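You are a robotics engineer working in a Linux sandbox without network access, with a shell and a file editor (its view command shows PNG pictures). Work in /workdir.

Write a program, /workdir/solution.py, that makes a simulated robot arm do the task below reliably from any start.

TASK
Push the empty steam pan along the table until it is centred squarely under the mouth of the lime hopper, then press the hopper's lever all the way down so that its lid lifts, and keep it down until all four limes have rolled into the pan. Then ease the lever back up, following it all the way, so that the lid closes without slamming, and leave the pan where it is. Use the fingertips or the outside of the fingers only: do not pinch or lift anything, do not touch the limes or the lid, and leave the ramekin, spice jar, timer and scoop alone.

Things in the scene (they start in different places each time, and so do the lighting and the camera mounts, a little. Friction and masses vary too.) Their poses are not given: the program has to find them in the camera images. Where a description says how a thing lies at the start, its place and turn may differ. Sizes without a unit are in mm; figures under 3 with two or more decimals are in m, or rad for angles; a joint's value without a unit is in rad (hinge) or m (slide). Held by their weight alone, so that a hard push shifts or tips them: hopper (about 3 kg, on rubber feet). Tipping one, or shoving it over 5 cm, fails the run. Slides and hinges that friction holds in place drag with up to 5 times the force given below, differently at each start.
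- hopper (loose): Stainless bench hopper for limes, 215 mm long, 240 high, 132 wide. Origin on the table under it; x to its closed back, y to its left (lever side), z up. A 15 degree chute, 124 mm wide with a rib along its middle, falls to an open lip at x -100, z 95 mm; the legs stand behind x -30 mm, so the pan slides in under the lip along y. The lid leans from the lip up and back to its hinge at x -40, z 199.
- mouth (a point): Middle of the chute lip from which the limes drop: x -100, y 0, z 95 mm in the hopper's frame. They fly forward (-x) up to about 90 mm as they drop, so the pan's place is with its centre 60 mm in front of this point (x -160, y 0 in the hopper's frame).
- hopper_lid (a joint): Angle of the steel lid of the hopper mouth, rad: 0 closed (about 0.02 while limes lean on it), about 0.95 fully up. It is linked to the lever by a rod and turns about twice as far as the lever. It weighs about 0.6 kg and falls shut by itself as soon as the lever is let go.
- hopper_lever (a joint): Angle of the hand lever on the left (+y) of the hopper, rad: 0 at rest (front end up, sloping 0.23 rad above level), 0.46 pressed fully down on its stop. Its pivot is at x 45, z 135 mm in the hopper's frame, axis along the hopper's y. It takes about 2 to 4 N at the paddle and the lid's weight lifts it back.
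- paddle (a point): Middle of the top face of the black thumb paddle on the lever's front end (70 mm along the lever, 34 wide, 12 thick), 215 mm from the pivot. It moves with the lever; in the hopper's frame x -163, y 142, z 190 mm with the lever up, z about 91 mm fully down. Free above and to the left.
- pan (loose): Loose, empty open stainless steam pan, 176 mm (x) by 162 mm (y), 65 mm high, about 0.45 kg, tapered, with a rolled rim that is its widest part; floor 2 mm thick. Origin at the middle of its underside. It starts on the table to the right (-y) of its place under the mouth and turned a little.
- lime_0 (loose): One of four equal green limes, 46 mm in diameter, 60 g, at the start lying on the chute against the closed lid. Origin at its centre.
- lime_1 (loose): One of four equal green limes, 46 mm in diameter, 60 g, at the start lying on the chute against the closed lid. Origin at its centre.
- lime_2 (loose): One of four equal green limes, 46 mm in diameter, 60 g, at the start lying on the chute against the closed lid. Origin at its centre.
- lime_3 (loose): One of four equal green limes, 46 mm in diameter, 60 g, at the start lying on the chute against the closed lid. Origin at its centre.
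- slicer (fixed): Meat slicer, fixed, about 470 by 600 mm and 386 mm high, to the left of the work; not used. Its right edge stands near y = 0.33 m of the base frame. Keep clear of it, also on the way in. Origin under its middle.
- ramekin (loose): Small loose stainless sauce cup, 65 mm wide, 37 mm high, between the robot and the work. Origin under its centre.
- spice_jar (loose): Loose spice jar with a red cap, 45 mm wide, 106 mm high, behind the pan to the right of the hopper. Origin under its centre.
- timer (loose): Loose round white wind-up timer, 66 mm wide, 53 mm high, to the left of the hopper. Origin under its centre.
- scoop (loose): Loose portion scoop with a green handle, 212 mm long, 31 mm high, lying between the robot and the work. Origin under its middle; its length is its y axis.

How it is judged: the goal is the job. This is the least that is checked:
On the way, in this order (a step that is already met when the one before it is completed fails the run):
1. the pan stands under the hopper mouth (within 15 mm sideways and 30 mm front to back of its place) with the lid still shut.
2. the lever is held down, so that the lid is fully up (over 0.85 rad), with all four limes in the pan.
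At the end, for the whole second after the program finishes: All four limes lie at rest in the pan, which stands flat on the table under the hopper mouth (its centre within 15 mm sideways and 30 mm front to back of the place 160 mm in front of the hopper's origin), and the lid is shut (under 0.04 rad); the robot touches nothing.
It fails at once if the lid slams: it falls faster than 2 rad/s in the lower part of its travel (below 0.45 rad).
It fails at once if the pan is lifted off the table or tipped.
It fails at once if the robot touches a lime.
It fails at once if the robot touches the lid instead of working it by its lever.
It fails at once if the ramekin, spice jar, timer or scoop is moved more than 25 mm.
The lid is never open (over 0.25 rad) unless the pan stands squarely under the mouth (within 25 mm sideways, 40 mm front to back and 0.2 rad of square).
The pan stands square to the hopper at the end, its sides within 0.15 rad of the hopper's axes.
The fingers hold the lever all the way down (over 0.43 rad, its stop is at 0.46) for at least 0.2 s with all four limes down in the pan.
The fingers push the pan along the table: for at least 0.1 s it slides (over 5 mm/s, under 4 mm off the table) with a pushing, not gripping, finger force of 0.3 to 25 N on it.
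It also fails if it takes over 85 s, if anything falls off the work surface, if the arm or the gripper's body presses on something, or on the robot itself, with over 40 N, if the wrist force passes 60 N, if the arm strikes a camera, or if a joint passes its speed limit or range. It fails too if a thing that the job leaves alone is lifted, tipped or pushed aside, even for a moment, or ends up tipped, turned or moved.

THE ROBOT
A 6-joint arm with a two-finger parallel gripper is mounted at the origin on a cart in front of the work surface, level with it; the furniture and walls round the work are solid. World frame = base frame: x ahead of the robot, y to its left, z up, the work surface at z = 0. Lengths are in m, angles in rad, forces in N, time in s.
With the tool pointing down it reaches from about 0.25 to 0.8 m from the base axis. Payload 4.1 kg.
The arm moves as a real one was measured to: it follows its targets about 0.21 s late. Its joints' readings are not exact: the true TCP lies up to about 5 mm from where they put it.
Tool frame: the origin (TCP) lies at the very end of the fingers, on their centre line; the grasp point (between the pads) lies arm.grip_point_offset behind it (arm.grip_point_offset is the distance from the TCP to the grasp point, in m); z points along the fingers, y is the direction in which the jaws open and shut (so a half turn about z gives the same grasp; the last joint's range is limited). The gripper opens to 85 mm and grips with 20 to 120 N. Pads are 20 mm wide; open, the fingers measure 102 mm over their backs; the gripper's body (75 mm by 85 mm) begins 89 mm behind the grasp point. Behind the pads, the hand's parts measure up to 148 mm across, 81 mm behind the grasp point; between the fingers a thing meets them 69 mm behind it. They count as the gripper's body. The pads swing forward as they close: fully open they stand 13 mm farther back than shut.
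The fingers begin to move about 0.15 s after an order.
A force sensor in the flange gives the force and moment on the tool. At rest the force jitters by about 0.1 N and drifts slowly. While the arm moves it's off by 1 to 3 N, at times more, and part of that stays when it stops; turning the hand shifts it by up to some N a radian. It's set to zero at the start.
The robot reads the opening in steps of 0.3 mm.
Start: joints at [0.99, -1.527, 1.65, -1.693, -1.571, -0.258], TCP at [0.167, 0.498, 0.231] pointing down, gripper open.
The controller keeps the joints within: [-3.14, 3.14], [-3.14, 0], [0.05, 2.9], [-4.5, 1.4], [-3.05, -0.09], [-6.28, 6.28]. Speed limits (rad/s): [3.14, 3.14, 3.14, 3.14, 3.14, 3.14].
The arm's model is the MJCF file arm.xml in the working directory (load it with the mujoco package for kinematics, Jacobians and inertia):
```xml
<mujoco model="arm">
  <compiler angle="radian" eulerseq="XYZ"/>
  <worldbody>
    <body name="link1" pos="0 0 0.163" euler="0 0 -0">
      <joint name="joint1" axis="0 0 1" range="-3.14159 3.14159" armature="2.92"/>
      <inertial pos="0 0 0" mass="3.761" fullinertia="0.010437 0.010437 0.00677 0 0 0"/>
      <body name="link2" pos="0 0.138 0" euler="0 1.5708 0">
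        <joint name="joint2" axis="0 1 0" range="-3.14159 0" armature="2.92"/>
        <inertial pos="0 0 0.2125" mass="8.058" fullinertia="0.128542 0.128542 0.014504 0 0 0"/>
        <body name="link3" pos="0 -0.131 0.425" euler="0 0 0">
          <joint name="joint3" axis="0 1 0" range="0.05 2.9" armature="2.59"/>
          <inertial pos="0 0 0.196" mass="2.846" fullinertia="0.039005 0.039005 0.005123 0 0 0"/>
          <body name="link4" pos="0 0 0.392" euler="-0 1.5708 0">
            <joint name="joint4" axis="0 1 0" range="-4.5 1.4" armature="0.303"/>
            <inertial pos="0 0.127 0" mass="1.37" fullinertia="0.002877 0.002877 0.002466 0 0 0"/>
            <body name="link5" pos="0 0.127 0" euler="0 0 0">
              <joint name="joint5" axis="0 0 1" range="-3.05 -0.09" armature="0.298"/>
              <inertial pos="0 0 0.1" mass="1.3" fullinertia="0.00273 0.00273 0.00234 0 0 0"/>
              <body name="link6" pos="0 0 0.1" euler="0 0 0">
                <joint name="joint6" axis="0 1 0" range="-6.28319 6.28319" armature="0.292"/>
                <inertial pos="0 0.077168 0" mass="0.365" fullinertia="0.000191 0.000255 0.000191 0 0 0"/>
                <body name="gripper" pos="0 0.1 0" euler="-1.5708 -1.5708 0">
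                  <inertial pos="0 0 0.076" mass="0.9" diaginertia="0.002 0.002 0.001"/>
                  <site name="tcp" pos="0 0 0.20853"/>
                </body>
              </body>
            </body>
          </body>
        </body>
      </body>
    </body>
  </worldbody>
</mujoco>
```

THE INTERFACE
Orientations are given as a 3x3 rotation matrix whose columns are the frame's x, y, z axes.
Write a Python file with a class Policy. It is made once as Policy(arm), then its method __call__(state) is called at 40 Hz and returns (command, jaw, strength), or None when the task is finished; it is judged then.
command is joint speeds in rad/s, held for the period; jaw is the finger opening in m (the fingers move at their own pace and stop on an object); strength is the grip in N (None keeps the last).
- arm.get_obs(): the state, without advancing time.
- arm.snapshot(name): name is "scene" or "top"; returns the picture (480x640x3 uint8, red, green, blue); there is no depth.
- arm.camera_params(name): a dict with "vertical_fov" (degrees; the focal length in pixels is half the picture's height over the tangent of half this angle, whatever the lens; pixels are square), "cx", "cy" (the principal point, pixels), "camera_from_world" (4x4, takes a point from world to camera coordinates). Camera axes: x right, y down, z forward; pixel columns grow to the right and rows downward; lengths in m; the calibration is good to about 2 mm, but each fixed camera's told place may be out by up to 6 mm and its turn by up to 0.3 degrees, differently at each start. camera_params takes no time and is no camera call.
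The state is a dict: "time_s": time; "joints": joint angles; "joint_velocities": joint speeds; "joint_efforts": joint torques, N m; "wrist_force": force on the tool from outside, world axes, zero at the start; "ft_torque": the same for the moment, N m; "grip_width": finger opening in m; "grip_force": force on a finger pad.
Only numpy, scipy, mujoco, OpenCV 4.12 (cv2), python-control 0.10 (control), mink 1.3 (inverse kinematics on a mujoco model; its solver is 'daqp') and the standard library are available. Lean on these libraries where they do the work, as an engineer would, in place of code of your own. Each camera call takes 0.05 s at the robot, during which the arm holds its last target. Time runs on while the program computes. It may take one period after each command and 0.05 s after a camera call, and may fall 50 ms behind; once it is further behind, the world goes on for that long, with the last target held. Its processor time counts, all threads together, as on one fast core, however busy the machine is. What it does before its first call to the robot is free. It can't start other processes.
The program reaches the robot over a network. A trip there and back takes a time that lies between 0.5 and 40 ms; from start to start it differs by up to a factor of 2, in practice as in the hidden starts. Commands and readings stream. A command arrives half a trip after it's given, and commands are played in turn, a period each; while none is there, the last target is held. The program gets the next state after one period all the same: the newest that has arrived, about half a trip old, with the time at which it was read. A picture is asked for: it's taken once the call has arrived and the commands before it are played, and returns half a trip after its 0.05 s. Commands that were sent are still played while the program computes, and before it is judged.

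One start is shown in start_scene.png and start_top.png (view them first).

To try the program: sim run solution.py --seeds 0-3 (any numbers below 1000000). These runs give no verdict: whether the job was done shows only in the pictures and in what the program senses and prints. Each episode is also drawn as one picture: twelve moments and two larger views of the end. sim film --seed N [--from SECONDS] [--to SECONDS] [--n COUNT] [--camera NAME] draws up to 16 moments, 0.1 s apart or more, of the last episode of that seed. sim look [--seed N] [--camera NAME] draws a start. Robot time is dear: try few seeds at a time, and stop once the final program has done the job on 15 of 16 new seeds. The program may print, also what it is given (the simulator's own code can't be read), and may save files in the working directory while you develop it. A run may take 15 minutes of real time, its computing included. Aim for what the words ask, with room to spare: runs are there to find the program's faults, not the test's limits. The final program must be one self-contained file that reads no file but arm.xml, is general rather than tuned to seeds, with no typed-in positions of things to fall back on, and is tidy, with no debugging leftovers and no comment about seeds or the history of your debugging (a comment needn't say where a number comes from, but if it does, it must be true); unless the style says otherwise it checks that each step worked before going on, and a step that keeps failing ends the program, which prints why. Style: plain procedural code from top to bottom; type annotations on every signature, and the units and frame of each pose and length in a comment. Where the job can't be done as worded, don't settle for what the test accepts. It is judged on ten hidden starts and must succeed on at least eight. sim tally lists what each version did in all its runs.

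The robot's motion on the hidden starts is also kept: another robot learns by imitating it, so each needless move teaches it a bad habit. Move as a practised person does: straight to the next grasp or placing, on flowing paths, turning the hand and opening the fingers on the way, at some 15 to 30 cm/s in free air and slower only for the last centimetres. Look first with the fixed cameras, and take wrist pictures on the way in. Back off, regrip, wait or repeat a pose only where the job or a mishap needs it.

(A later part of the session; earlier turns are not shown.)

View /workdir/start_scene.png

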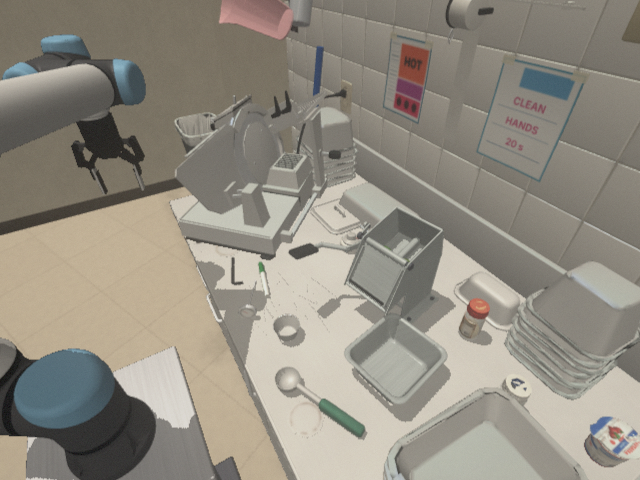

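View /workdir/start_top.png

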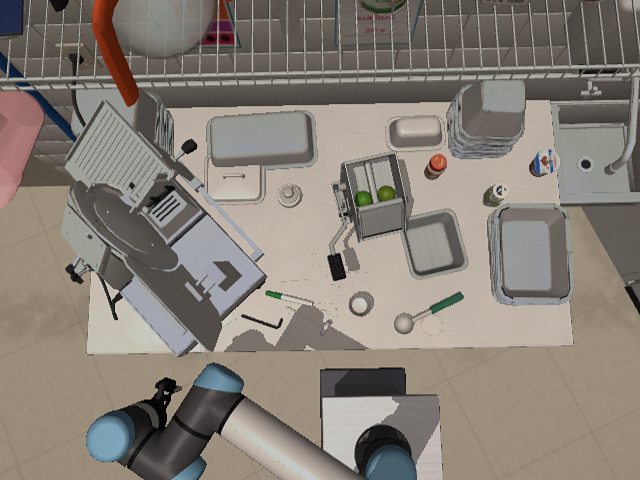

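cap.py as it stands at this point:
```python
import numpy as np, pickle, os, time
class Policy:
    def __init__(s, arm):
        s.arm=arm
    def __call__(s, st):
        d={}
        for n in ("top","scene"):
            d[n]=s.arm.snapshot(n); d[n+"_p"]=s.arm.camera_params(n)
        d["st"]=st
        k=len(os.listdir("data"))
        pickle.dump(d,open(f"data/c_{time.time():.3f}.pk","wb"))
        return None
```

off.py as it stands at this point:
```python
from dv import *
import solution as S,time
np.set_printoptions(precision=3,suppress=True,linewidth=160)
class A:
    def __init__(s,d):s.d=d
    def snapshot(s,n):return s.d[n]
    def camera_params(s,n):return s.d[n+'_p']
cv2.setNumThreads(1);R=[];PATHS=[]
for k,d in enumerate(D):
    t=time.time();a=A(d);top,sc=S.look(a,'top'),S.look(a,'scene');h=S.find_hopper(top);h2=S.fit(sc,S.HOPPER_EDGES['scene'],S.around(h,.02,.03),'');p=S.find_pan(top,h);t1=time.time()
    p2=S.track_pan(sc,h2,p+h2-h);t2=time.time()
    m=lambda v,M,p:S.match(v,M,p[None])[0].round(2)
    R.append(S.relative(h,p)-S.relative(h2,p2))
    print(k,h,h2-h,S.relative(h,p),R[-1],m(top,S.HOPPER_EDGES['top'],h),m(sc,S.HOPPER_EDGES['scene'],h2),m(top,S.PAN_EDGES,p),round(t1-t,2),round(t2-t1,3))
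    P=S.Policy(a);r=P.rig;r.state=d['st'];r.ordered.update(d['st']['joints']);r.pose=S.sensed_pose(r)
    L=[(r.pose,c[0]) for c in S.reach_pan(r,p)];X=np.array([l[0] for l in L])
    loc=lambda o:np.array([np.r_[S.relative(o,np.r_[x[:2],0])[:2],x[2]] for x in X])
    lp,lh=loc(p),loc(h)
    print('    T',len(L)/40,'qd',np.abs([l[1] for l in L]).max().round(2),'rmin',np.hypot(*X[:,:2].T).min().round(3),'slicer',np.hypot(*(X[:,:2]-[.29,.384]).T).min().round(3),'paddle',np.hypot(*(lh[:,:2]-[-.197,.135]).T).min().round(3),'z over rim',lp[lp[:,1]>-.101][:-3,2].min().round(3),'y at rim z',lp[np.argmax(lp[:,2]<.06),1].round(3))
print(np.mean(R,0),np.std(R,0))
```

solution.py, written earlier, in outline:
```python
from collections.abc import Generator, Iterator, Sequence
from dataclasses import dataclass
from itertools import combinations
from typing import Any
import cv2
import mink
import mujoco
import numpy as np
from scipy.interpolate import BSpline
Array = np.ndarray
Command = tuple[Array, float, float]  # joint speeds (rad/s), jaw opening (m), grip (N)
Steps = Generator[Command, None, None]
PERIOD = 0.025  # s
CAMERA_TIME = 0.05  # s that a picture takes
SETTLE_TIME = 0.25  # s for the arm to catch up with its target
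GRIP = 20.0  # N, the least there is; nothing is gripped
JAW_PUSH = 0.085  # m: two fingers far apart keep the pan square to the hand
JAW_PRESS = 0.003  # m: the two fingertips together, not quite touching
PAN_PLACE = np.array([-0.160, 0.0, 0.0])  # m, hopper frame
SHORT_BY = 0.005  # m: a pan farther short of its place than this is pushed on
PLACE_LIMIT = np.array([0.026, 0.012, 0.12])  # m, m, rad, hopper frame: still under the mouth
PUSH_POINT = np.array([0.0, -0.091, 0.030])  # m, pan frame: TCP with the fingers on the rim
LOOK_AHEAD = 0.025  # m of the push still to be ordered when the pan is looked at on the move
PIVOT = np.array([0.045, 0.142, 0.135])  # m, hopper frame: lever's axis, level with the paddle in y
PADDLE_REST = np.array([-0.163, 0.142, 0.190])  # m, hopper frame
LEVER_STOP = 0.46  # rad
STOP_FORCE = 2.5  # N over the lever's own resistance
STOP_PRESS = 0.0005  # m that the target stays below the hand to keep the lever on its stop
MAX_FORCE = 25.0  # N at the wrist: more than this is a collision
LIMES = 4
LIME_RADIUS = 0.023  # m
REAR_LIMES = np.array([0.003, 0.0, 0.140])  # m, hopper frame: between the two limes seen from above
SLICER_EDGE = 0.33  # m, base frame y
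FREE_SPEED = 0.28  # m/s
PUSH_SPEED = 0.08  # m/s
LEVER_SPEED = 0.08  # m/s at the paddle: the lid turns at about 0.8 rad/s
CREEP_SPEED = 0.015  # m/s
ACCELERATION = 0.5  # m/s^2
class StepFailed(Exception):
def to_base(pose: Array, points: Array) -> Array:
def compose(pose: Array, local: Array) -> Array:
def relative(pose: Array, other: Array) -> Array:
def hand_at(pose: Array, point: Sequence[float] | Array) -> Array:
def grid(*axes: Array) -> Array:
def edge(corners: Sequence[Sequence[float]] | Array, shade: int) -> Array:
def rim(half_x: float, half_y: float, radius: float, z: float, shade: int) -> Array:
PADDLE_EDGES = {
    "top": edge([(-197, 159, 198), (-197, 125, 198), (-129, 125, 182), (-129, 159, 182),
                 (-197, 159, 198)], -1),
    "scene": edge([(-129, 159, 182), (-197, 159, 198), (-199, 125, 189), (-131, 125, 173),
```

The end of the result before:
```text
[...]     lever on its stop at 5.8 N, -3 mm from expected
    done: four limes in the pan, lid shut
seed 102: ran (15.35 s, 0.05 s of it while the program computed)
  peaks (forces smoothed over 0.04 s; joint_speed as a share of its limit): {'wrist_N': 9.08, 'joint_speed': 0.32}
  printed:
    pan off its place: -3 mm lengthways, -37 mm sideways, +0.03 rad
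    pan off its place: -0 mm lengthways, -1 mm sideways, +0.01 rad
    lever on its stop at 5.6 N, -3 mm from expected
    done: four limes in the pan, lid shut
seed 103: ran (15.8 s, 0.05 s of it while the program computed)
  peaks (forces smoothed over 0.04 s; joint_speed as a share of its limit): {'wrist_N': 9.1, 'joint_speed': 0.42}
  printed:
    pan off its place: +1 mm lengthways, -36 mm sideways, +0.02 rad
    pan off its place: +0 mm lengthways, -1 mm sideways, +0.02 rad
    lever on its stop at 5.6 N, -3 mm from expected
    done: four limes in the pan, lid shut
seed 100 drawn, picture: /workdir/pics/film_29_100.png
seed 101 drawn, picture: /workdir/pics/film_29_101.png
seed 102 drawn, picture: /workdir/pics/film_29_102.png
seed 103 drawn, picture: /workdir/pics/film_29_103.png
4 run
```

```bash
cd /workdir; sim film --seed 103 --from 4 --to 8.5 --n 12; sim film --seed 103 --from 12.2 --to 14.6 --n 12; sim film --seed 103 --camera wrist --n 2;  ls -t pics | head -4
```

View /workdir/pics/film_29_103.png

```text
picture: /workdir/pics/part_0_103.png
picture: /workdir/pics/part_1_103.png
part_1_103.png
part_0_103.png
film_29_103.png
film_29_102.png
refused: cameras: scene, top
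```

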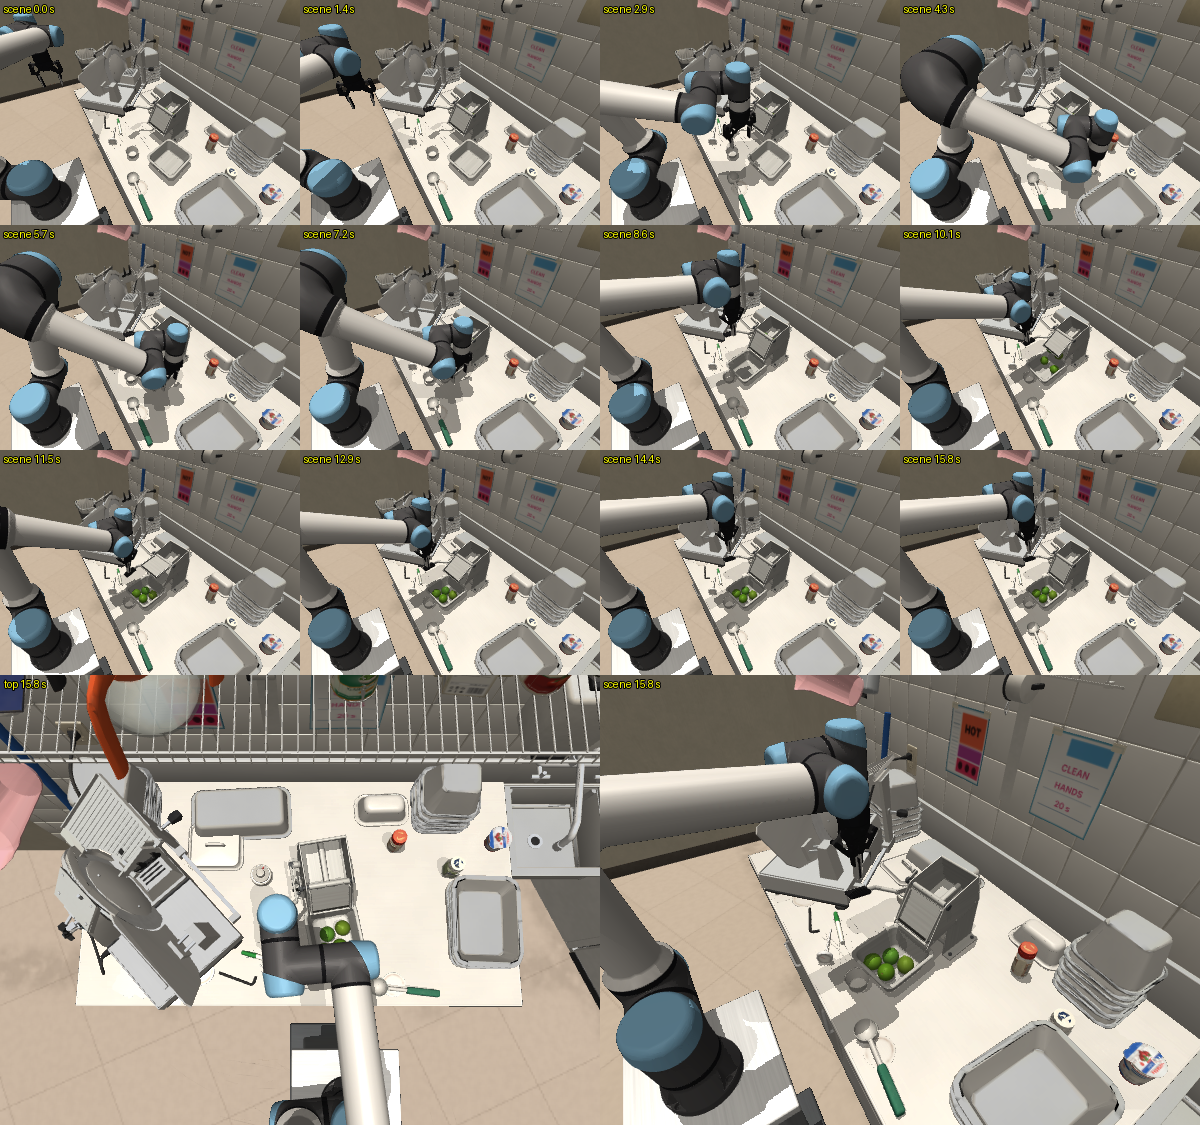

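View /workdir/pics/part_0_103.png

View /workdir/pics/part_1_103.png

```bash
cd /workdir; awk 'length>100' solution.py; sed -n '20,60p;300,480p' solution.py
```

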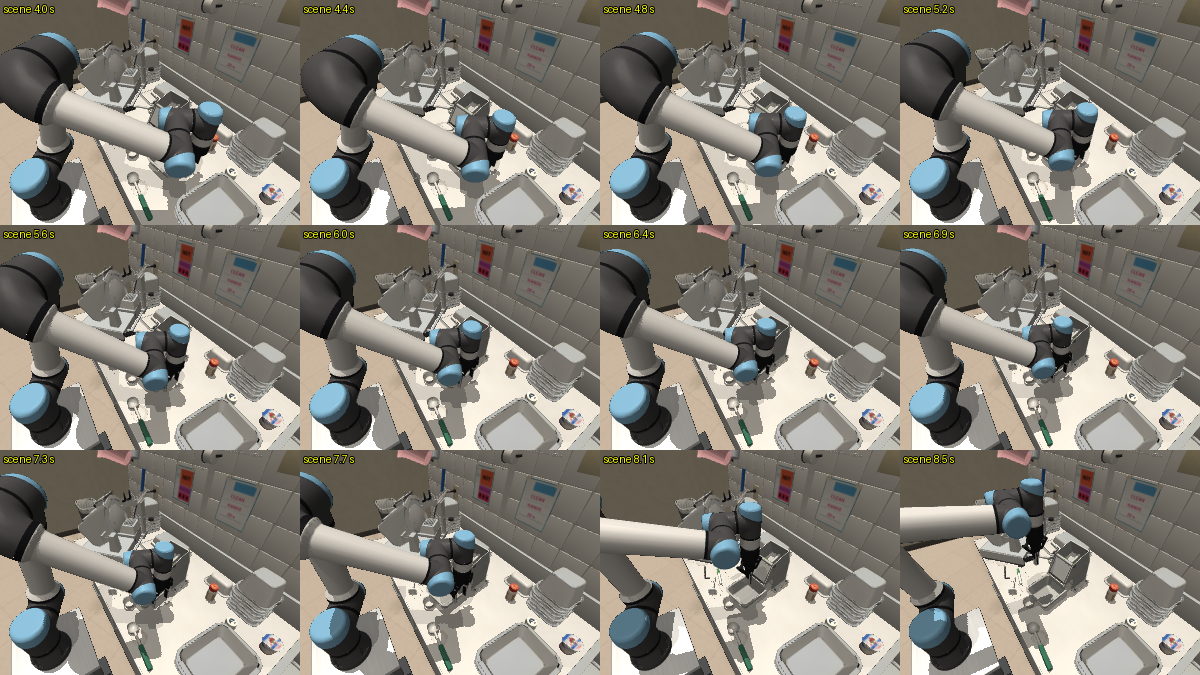

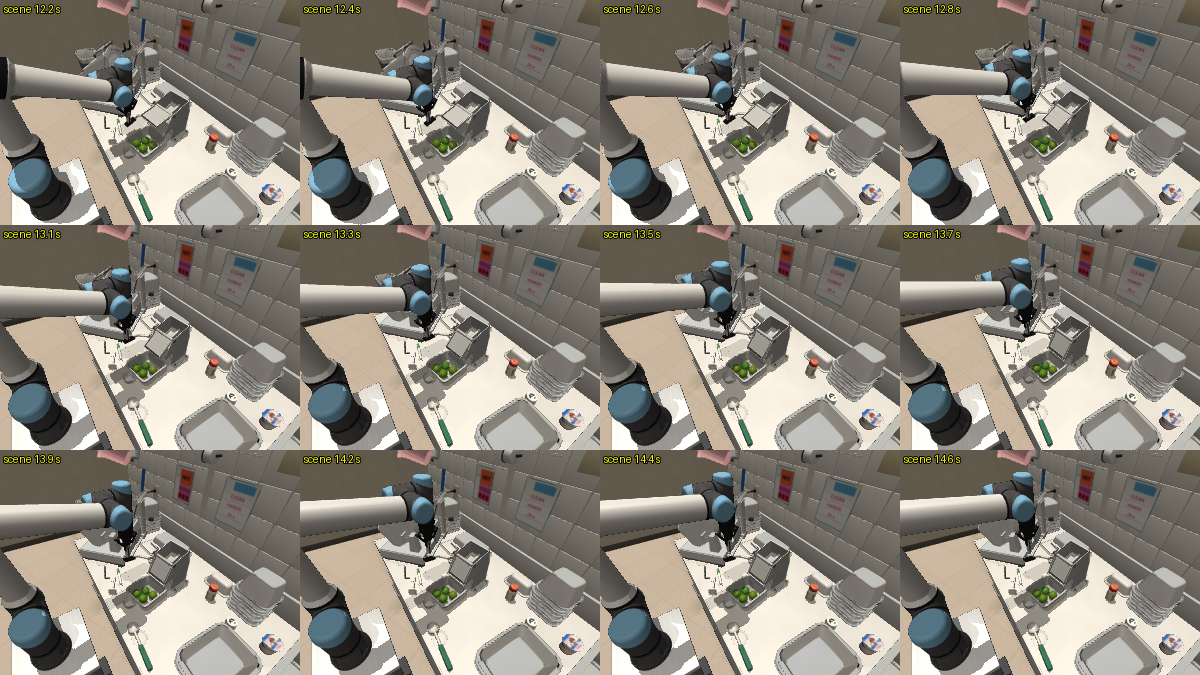

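```text
Command = tuple[Array, float, float]  # joint speeds (rad/s), jaw opening (m), grip (N)
Steps = Generator[Command, None, None]

# ---------------------------------------------------------------------------- the job's numbers

PERIOD = 0.025  # s
CAMERA_TIME = 0.05  # s that a picture takes
SETTLE_TIME = 0.25  # s for the arm to catch up with its target
GRIP = 20.0  # N, the least there is; nothing is gripped
JAW_PUSH = 0.085  # m: two fingers far apart keep the pan square to the hand
JAW_PRESS = 0.003  # m: the two fingertips together, not quite touching

PAN_PLACE = np.array([-0.160, 0.0, 0.0])  # m, hopper frame
SHORT_BY = 0.005  # m: a pan farther short of its place than this is pushed on
PLACE_LIMIT = np.array([0.026, 0.012, 0.12])  # m, m, rad, hopper frame: still under the mouth
PUSH_POINT = np.array([0.0, -0.091, 0.030])  # m, pan frame: TCP with the fingers on the rim
LOOK_AHEAD = 0.025  # m of the push still to be ordered when the pan is looked at on the move

PIVOT = np.array([0.045, 0.142, 0.135])  # m, hopper frame: lever's axis, level with the paddle in y
PADDLE_REST = np.array([-0.163, 0.142, 0.190])  # m, hopper frame
LEVER_STOP = 0.46  # rad
STOP_FORCE = 2.5  # N over the lever's own resistance
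STOP_PRESS = 0.0005  # m that the target stays below the hand to keep the lever on its stop
MAX_FORCE = 25.0  # N at the wrist: more than this is a collision

LIMES = 4
LIME_RADIUS = 0.023  # m
REAR_LIMES = np.array([0.003, 0.0, 0.140])  # m, hopper frame: between the two limes seen from above
SLICER_EDGE = 0.33  # m, base frame y

FREE_SPEED = 0.28  # m/s
PUSH_SPEED = 0.08  # m/s
LEVER_SPEED = 0.08  # m/s at the paddle: the lid turns at about 0.8 rad/s
CREEP_SPEED = 0.015  # m/s
ACCELERATION = 0.5  # m/s^2


class StepFailed(Exception):
    """A step did not work; the message says why."""


    speed: float = 0.0  # ordered speed along the path, m/s
    jaw: float = JAW_PUSH  # ordered opening, m


def sensed_pose(rig: Rig, ago: float = 0.0) -> Array:
    """Hand pose (base frame) at the newest joint readings, or a short time (s) before them."""
    rig.sensed.update(rig.state["joints"] - ago * rig.state["joint_velocities"])
    tcp = rig.sensed.get_transform_frame_to_world("tcp", "site").as_matrix()
    return np.append(tcp[:3, 3], np.arctan2(tcp[1, 1], tcp[0, 1]))


def order(rig: Rig, pose: Array) -> Command:
    """The command that takes the arm's target to a nearby hand pose (base frame) in one period."""
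    force = np.linalg.norm(rig.state["wrist_force"])
    if force > MAX_FORCE:
        raise StepFailed(f"the hand ran into something ({force:.0f} N)")
    cos, sin = np.cos(pose[3]), np.sin(pose[3])
    down = mink.SO3.from_matrix(np.array([[-sin, cos, 0], [cos, sin, 0], [0, 0, -1]]))
    rig.task.set_target(mink.SE3.from_rotation_and_translation(down, pose[:3]))
    speeds = mink.solve_ik(rig.ordered, [rig.task], PERIOD, "daqp", damping=1e-8)
    rig.ordered.integrate_inplace(speeds, PERIOD)
    rig.pose = pose
    return speeds, rig.jaw, GRIP


def curve(*controls: Array) -> Array:
    """A smooth path of hand poses (base frame) from the first control pose to the last."""
    degree = min(3, len(controls) - 1)
    knots = np.pad(np.linspace(0, 1, len(controls) - degree + 1), degree, mode="edge")
    return BSpline(knots, np.array(controls), degree)(np.linspace(0, 1, 200))


def follow(rig: Rig, path: Array, speed: float, end_speed: float = 0.0) -> Steps:
    """Move along a path of hand poses (base frame), slowing for bends and for the end (m/s)."""
    moves = np.diff(path[:, :3], axis=0)
    lengths = np.maximum(np.linalg.norm(moves, axis=1), 1e-9)
    marks = np.append(0.0, np.cumsum(lengths))  # m along the path
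    bends = np.linalg.norm(np.diff(moves / lengths[:, None], axis=0), axis=1) / lengths[1:]  # 1/m
    limits = np.r_[speed, np.minimum(speed, np.sqrt(ACCELERATION / (bends + 1e-6))), end_speed]
    half = len(limits) // 2
    limits[half:] = np.minimum.accumulate(limits[half:])  # no spurts between the last bends
    braking = np.minimum.accumulate((limits ** 2 + 2 * ACCELERATION * marks)[::-1])[::-1]
    limits = np.sqrt(np.maximum(braking - 2 * ACCELERATION * marks, 0))
    done = 0.0  # m
    while done < marks[-1] - rig.speed * PERIOD / 2:
        allowed = np.interp(done + rig.speed * PERIOD, marks, limits)
        rig.speed = min(rig.speed + ACCELERATION * PERIOD, max(allowed, ACCELERATION * PERIOD))
        done += rig.speed * PERIOD
        yield order(rig, np.array([np.interp(done, marks, column) for column in path.T]))
    if end_speed == 0.0:
        rig.speed = 0.0


def hold(rig: Rig, seconds: float) -> Steps:
    """Keep the ordered pose."""
    rig.speed = 0.0
    for _ in range(round(seconds / PERIOD)):
        yield order(rig, rig.pose)


def lever_pose(hopper: Array, angle: float) -> Array:
    """Hand pose (base frame) with the fingertips on the paddle at a lever angle."""
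    x, _, z = PADDLE_REST - PIVOT
    cos, sin = np.cos(angle), np.sin(angle)
    return hand_at(hopper, PIVOT + [cos * x - sin * z, 0.0, sin * x + cos * z])


def lever_arc(hopper: Array, start: float, end: float) -> Array:
    """Path of hand poses (base frame) that goes with the paddle between two lever angles."""
    return np.array([lever_pose(hopper, angle) for angle in np.linspace(start, end, 12)])


# ---------------------------------------------------------------------------- the steps

def reach_pan(rig: Rig, pan: Array) -> Steps:
    """Pass the slicer, swing over the pan (a table pose) and come down beside its right rim."""
    past_slicer = np.array([rig.pose[0], SLICER_EDGE - 0.15, *rig.pose[2:]])  # base frame
    _, y, z = PUSH_POINT
    path = curve(rig.pose, (rig.pose + past_slicer) / 2, past_slicer,
                 hand_at(pan, (-0.07, 0.04, 0.16)), hand_at(pan, (0.0, y - 0.03, 0.12)),
                 hand_at(pan, (0.0, y - 0.035, z + 0.03)), hand_at(pan, (0.0, y - 0.03, z)),
                 hand_at(pan, (0.0, y - 0.008, z)))
    yield from follow(rig, path, FREE_SPEED, PUSH_SPEED)


def look_at_pan(rig: Rig, hopper_from_top: Array, camera_error: Array) -> tuple[Array, Array]:
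    """The pushed pan's table pose going by the fingers, and its (x, y, yaw) off its place as seen.

    `camera_error` (m, m, rad, base frame) is about what the top camera adds to a table pose.
    """
    top = look(rig.arm, "top")
    rig.state = rig.arm.get_obs()
    hand = sensed_pose(rig, ago=CAMERA_TIME)
    felt = compose(hand[[0, 1, 3]], PUSH_POINT * [-1, -1, 0])
    seen = track_pan(top, hopper_from_top, felt + camera_error)
    error = relative(hopper_from_top, seen) - PAN_PLACE
    print(f"pan off its place: {error[0] * 1000:+.0f} mm lengthways, {error[1] * 1000:+.0f} mm "
          f"sideways, {error[2]:+.2f} rad")
    return felt, error


def push_pan(rig: Rig, pan: Array, hopper: Array,
             hopper_from_top: Array) -> Generator[Command, None, Array]:
    """Push the pan to its place; returns where it ends as (x, y, yaw) in the hopper's frame.

    The arguments are table poses, the last one as the top camera has it. The end of the push is
    aimed with that camera alone: it sees pan and hopper with the same error, which drops out.
    """
    place = compose(hopper, PAN_PLACE)
    seen_place = compose(hopper_from_top, PAN_PLACE)
    nearly = place + (pan - place) * LOOK_AHEAD / np.linalg.norm((pan - place)[:2])
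    path = curve(rig.pose, hand_at(pan, PUSH_POINT), hand_at(nearly, PUSH_POINT))
    yield from follow(rig, path, PUSH_SPEED, PUSH_SPEED)

    felt, error = look_at_pan(rig, hopper_from_top, seen_place - place)
    for _ in range(3):
        ahead = max(-error[1], 0.0)  # m
        aside = np.clip(-error[0], -0.25 * ahead, 0.25 * ahead)  # m: a push can steer only a little
        goal = compose(np.append(felt[:2], place[2]), np.array([aside, ahead, 0.0]))
        yield from follow(rig, curve(rig.pose, hand_at(goal, PUSH_POINT)), 0.6 * PUSH_SPEED)
        yield from hold(rig, SETTLE_TIME)
        felt, error = look_at_pan(rig, hopper_from_top, seen_place - place)
        if error[1] > -SHORT_BY:
            break
    if np.any(np.abs(error) > PLACE_LIMIT):
        raise StepFailed("the pan does not come to its place under the mouth")
    return PAN_PLACE + error


def reach_paddle(rig: Rig, hopper: Array) -> Steps:
    """Leave the pan, shut the fingers, and arc in front of the hopper down onto the paddle."""
    x, y, z = PAN_PLACE + PUSH_POINT  # m, hopper frame
    shift = rig.pose - hand_at(hopper, (x, y, z))  # base frame: how the push's end was corrected
    above = lever_pose(hopper, -0.05)
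    path = curve(rig.pose, hand_at(hopper, (x, y - 0.02, z)) + shift,
                 hand_at(hopper, (x - 0.01, y - 0.025, 0.09)) + shift,
                 hand_at(hopper, (x - 0.04, y + 0.02, 0.19)),
                 hand_at(hopper, (x - 0.03, 0.07, 0.25)), above + [0.0, 0.0, 0.04, 0.0], above)
    for command in follow(rig, path, FREE_SPEED, LEVER_SPEED):
        if rig.pose[2] > 0.06:
            rig.jaw = JAW_PRESS
        yield command


def press_lever(rig: Rig, hopper: Array) -> Steps:
    """Take the paddle down along its arc and feel for the stop."""
    near_stop = LEVER_STOP - 0.04
    yield from follow(rig, lever_arc(hopper, -0.05, near_stop), LEVER_SPEED, CREEP_SPEED)
    forces = []  # N, upward on the fingers
    for command in follow(rig, lever_arc(hopper, near_stop, LEVER_STOP + 0.08), CREEP_SPEED):
        forces.append(rig.state["wrist_force"][2])
        if len(forces) > 8 and np.mean(forces[-2:]) > np.median(forces[:-2]) + STOP_FORCE:
            break
        yield command
    else:
        raise StepFailed("the lever's stop was not felt")
    print(f"lever on its stop at {forces[-1]:.1f} N, "
          f"{(sensed_pose(rig) - lever_pose(hopper, LEVER_STOP))[2] * 1000:+.0f} mm from expected")
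    # The target runs ahead of the arm: take most of that lead back, or it would tip the hopper.
    yield order(rig, sensed_pose(rig) - [0.0, 0.0, STOP_PRESS, 0.0])


def wait_for_limes(rig: Rig, pan_from_scene: Array) -> Steps:
    """Keep the lever down until the scene camera shows all limes in the pan (a table pose)."""
    for _ in range(16):
        yield from hold(rig, SETTLE_TIME)
        count = count_limes(look(rig.arm, "scene"), pan_from_scene)
        if count == LIMES:
            yield from hold(rig, 0.3)
            return
    raise StepFailed(f"only {count} limes are seen in the pan")


def release_lever(rig: Rig, hopper: Array) -> Steps:
    """Rise with the paddle, slowly as the lid meets its seat, and lift clear of it."""
    path = lever_arc(hopper, LEVER_STOP, 0.04)
    path += np.linspace(1, 0, len(path))[:, None] * (rig.pose - path[0])
    yield from follow(rig, path, LEVER_SPEED, LEVER_SPEED / 2)
    yield from follow(rig, lever_arc(hopper, 0.04, -0.02), LEVER_SPEED / 2, LEVER_SPEED / 2)
    yield from follow(rig, lever_arc(hopper, -0.02, -0.18), FREE_SPEED)
    yield from hold(rig, SETTLE_TIME)
```

```bash
cd /workdir; python - <<'E'
import solution as S,numpy as np,itertools
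q0=np.array([0.99,-1.527,1.65,-1.693,-1.571,-0.258]);best=9;qd=0;lo=np.full(6,9.);hi=-lo
for hx,hy,yaw,py in itertools.product((.64,.74),(-.03,.14),(-.32,.32),(-.09,-.17)):
    r=S.Policy(None).rig;r.state=dict(joints=q0,joint_velocities=q0*0,wrist_force=np.zeros(3));r.ordered.update(q0);r.pose=S.sensed_pose(r)
    for c in S.reach_pan(r,S.compose(np.array([hx,hy,yaw]),np.array([-.17,py,0]))):
        X=r.ordered.data.xpos[2:];P=np.vstack([np.linspace(a,b,10) for a,b in zip(X,X[1:])])
        best=min(best,np.linalg.norm(P-[.187,-.452,.753],axis=1).min());qd=max(qd,abs(c[0]).max());lo=np.minimum(lo,r.ordered.q);hi=np.maximum(hi,r.ordered.q)
print(best,qd,lo,hi)
E
sim run solution.py --seeds 104-109
```

```bash
cd /workdir; sim run solution.py --seeds 110-115
```

```text
0.34753031291787934 1.4426619661185072 [-0.87821489 -2.2613171   1.1381238  -2.26049114 -1.57079958 -2.65580801] [ 0.98953627 -0.85285439  2.32406052 -1.48622666 -1.57079278 -0.2584639 ]
seed 104: ran (14.9 s)
  peaks (forces smoothed over 0.04 s; joint_speed as a share of its limit): {'wrist_N': 7.74, 'joint_speed': 0.32}
  printed:
    pan off its place: -1 mm lengthways, -40 mm sideways, +0.01 rad
    pan off its place: -0 mm lengthways, -0 mm sideways, +0.02 rad
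    lever on its stop at 5.5 N, -4 mm from expected
    done: four limes in the pan, lid shut
seed 105: ran (15.46 s)
  peaks (forces smoothed over 0.04 s; joint_speed as a share of its limit): {'wrist_N': 7.93, 'joint_speed': 0.36}
  printed:
    pan off its place: -1 mm lengthways, -34 mm sideways, +0.02 rad
    pan off its place: -0 mm lengthways, +0 mm sideways, +0.02 rad
    lever on its stop at 5.9 N, -2 mm from expected
    done: four limes in the pan, lid shut
seed 106: ran (15.92 s, 0.05 s of it while the program computed)
  peaks (forces smoothed over 0.04 s; joint_speed as a share of its limit): {'wrist_N': 10.72, 'joint_speed': 0.34}
  printed:
    pan off its place: +4 mm lengthways, -40 mm sideways, -0.01 rad
    pan off its place: +0 mm lengthways, -1 mm sideways, +0.02 rad
    lever on its stop at 6.2 N, -3 mm from expected
    done: four limes in the pan, lid shut
seed 107: ran (16.18 s, 0.05 s of it while the program computed)
  peaks (forces smoothed over 0.04 s; joint_speed as a share of its limit): {'wrist_N': 9.96, 'joint_speed': 0.41}
  printed:
    pan off its place: +0 mm lengthways, -44 mm sideways, +0.05 rad
    pan off its place: -0 mm lengthways, -1 mm sideways, +0.02 rad
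    lever on its stop at 6.5 N, -3 mm from expected
    done: four limes in the pan, lid shut
seed 108: ran (15.92 s)
  peaks (forces smoothed over 0.04 s; joint_speed as a share of its limit): {'wrist_N': 9.2, 'joint_speed': 0.37}
  printed:
    pan off its place: -2 mm lengthways, -44 mm sideways, +0.04 rad
    pan off its place: +0 mm lengthways, -0 mm sideways, +0.02 rad
    lever on its stop at 6.1 N, -4 mm from expected
    done: four limes in the pan, lid shut
seed 109: ran (15.61 s)
  peaks (forces smoothed over 0.04 s; joint_speed as a share of its limit): {'wrist_N': 8.26, 'joint_speed': 0.36}
  printed:
    pan off its place: -0 mm lengthways, -43 mm sideways, +0.02 rad
    pan off its place: -0 mm lengthways, +0 mm sideways, +0.02 rad
    lever on its stop at 5.7 N, -3 mm from expected
    done: four limes in the pan, lid shut
seed 104 drawn, picture: /workdir/pics/film_35_104.png
seed 105 drawn, picture: /workdir/pics/film_35_105.png
seed 106 drawn, picture: /workdir/pics/film_35_106.png
seed 107 drawn, picture: /workdir/pics/film_35_107.png
seed 108 drawn, picture: /workdir/pics/film_35_108.png
seed 109 drawn, picture: /workdir/pics/film_35_109.png
6 run
```

```text
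seed 110: ran (14.99 s, 0.05 s of it while the program computed)
  peaks (forces smoothed over 0.04 s; joint_speed as a share of its limit): {'wrist_N': 9.07, 'joint_speed': 0.36}
  printed:
    pan off its place: -2 mm lengthways, -40 mm sideways, +0.04 rad
    pan off its place: -0 mm lengthways, -2 mm sideways, +0.01 rad
    lever on its stop at 5.2 N, -4 mm from expected
    done: four limes in the pan, lid shut
seed 111: ran (15.91 s, 0.05 s of it while the program computed)
  peaks (forces smoothed over 0.04 s; joint_speed as a share of its limit): {'wrist_N': 8.79, 'joint_speed': 0.4}
  printed:
    pan off its place: +3 mm lengthways, -41 mm sideways, +0.05 rad
    pan off its place: +0 mm lengthways, -1 mm sideways, +0.01 rad
    lever on its stop at 5.9 N, -2 mm from expected
    done: four limes in the pan, lid shut
seed 112: ran (14.96 s, 0.05 s of it while the program computed)
  peaks (forces smoothed over 0.04 s; joint_speed as a share of its limit): {'wrist_N': 7.63, 'joint_speed': 0.31}
  printed:
    pan off its place: -4 mm lengthways, -38 mm sideways, -0.00 rad
    pan off its place: -0 mm lengthways, +0 mm sideways, +0.02 rad
    lever on its stop at 5.4 N, -2 mm from expected
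    done: four limes in the pan, lid shut
seed 113: ran (14.73 s, 0.06 s of it while the program computed)
  peaks (forces smoothed over 0.04 s; joint_speed as a share of its limit): {'wrist_N': 11.19, 'joint_speed': 0.38}
  printed:
    pan off its place: -0 mm lengthways, -36 mm sideways, -0.03 rad
    pan off its place: +0 mm lengthways, -1 mm sideways, +0.02 rad
    lever on its stop at 6.4 N, -3 mm from expected
    done: four limes in the pan, lid shut
seed 114: ran (15.35 s)
  peaks (forces smoothed over 0.04 s; joint_speed as a share of its limit): {'wrist_N': 9.94, 'joint_speed': 0.37}
  printed:
    pan off its place: +2 mm lengthways, -37 mm sideways, +0.03 rad
    pan off its place: +0 mm lengthways, +0 mm sideways, +0.01 rad
    lever on its stop at 5.8 N, -3 mm from expected
    done: four limes in the pan, lid shut
seed 115: ran (4.15 s)
  peaks (forces smoothed over 0.04 s; joint_speed as a share of its limit): {'wrist_N': 61.24, 'joint_speed': 0.41}
  printed:
    stopped: the hand ran into something (26 N)
seed 110 drawn, picture: /workdir/pics/film_41_110.png
seed 111 drawn, picture: /workdir/pics/film_41_111.png
seed 112 drawn, picture: /workdir/pics/film_41_112.png
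seed 113 drawn, picture: /workdir/pics/film_41_113.png
seed 114 drawn, picture: /workdir/pics/film_41_114.png
seed 115 drawn, picture: /workdir/pics/film_41_115.png
6 run
```

View /workdir/pics/film_41_115.png

```bash
cd /workdir; sim film --seed 115 --from 2.4 --to 4.1 --n 12 --camera top; sim run cap.py --seeds 115 | tail -1; python off.py | tail -3
```

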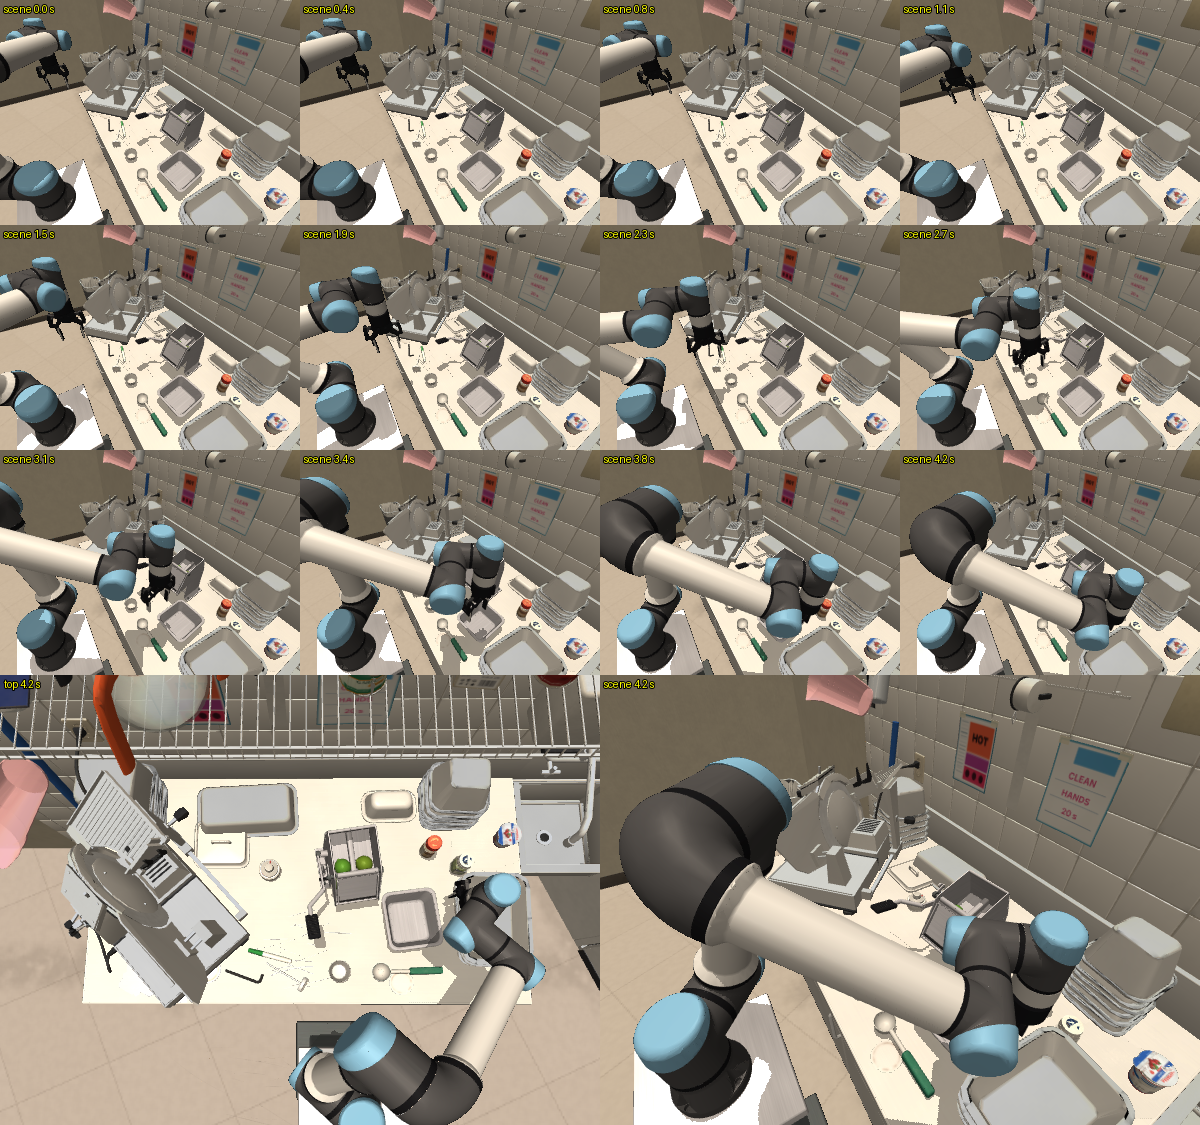

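```text
picture: /workdir/pics/part_2_115.png
1 run
20 [ 0.666 -0.     0.146] [ 0.004 -0.002  0.005] [-0.168 -0.157 -0.02 ] [-0.002 -0.001 -0.008] 0.69 0.68 0.74 0.14 0.015
    T 4.325 qd 1.33 rmin 0.266 slicer 0.123 paddle 0.166 z over rim 0.118 y at rim z -0.124
[-0.001 -0.001 -0.002] [0.002 0.001 0.014]
```

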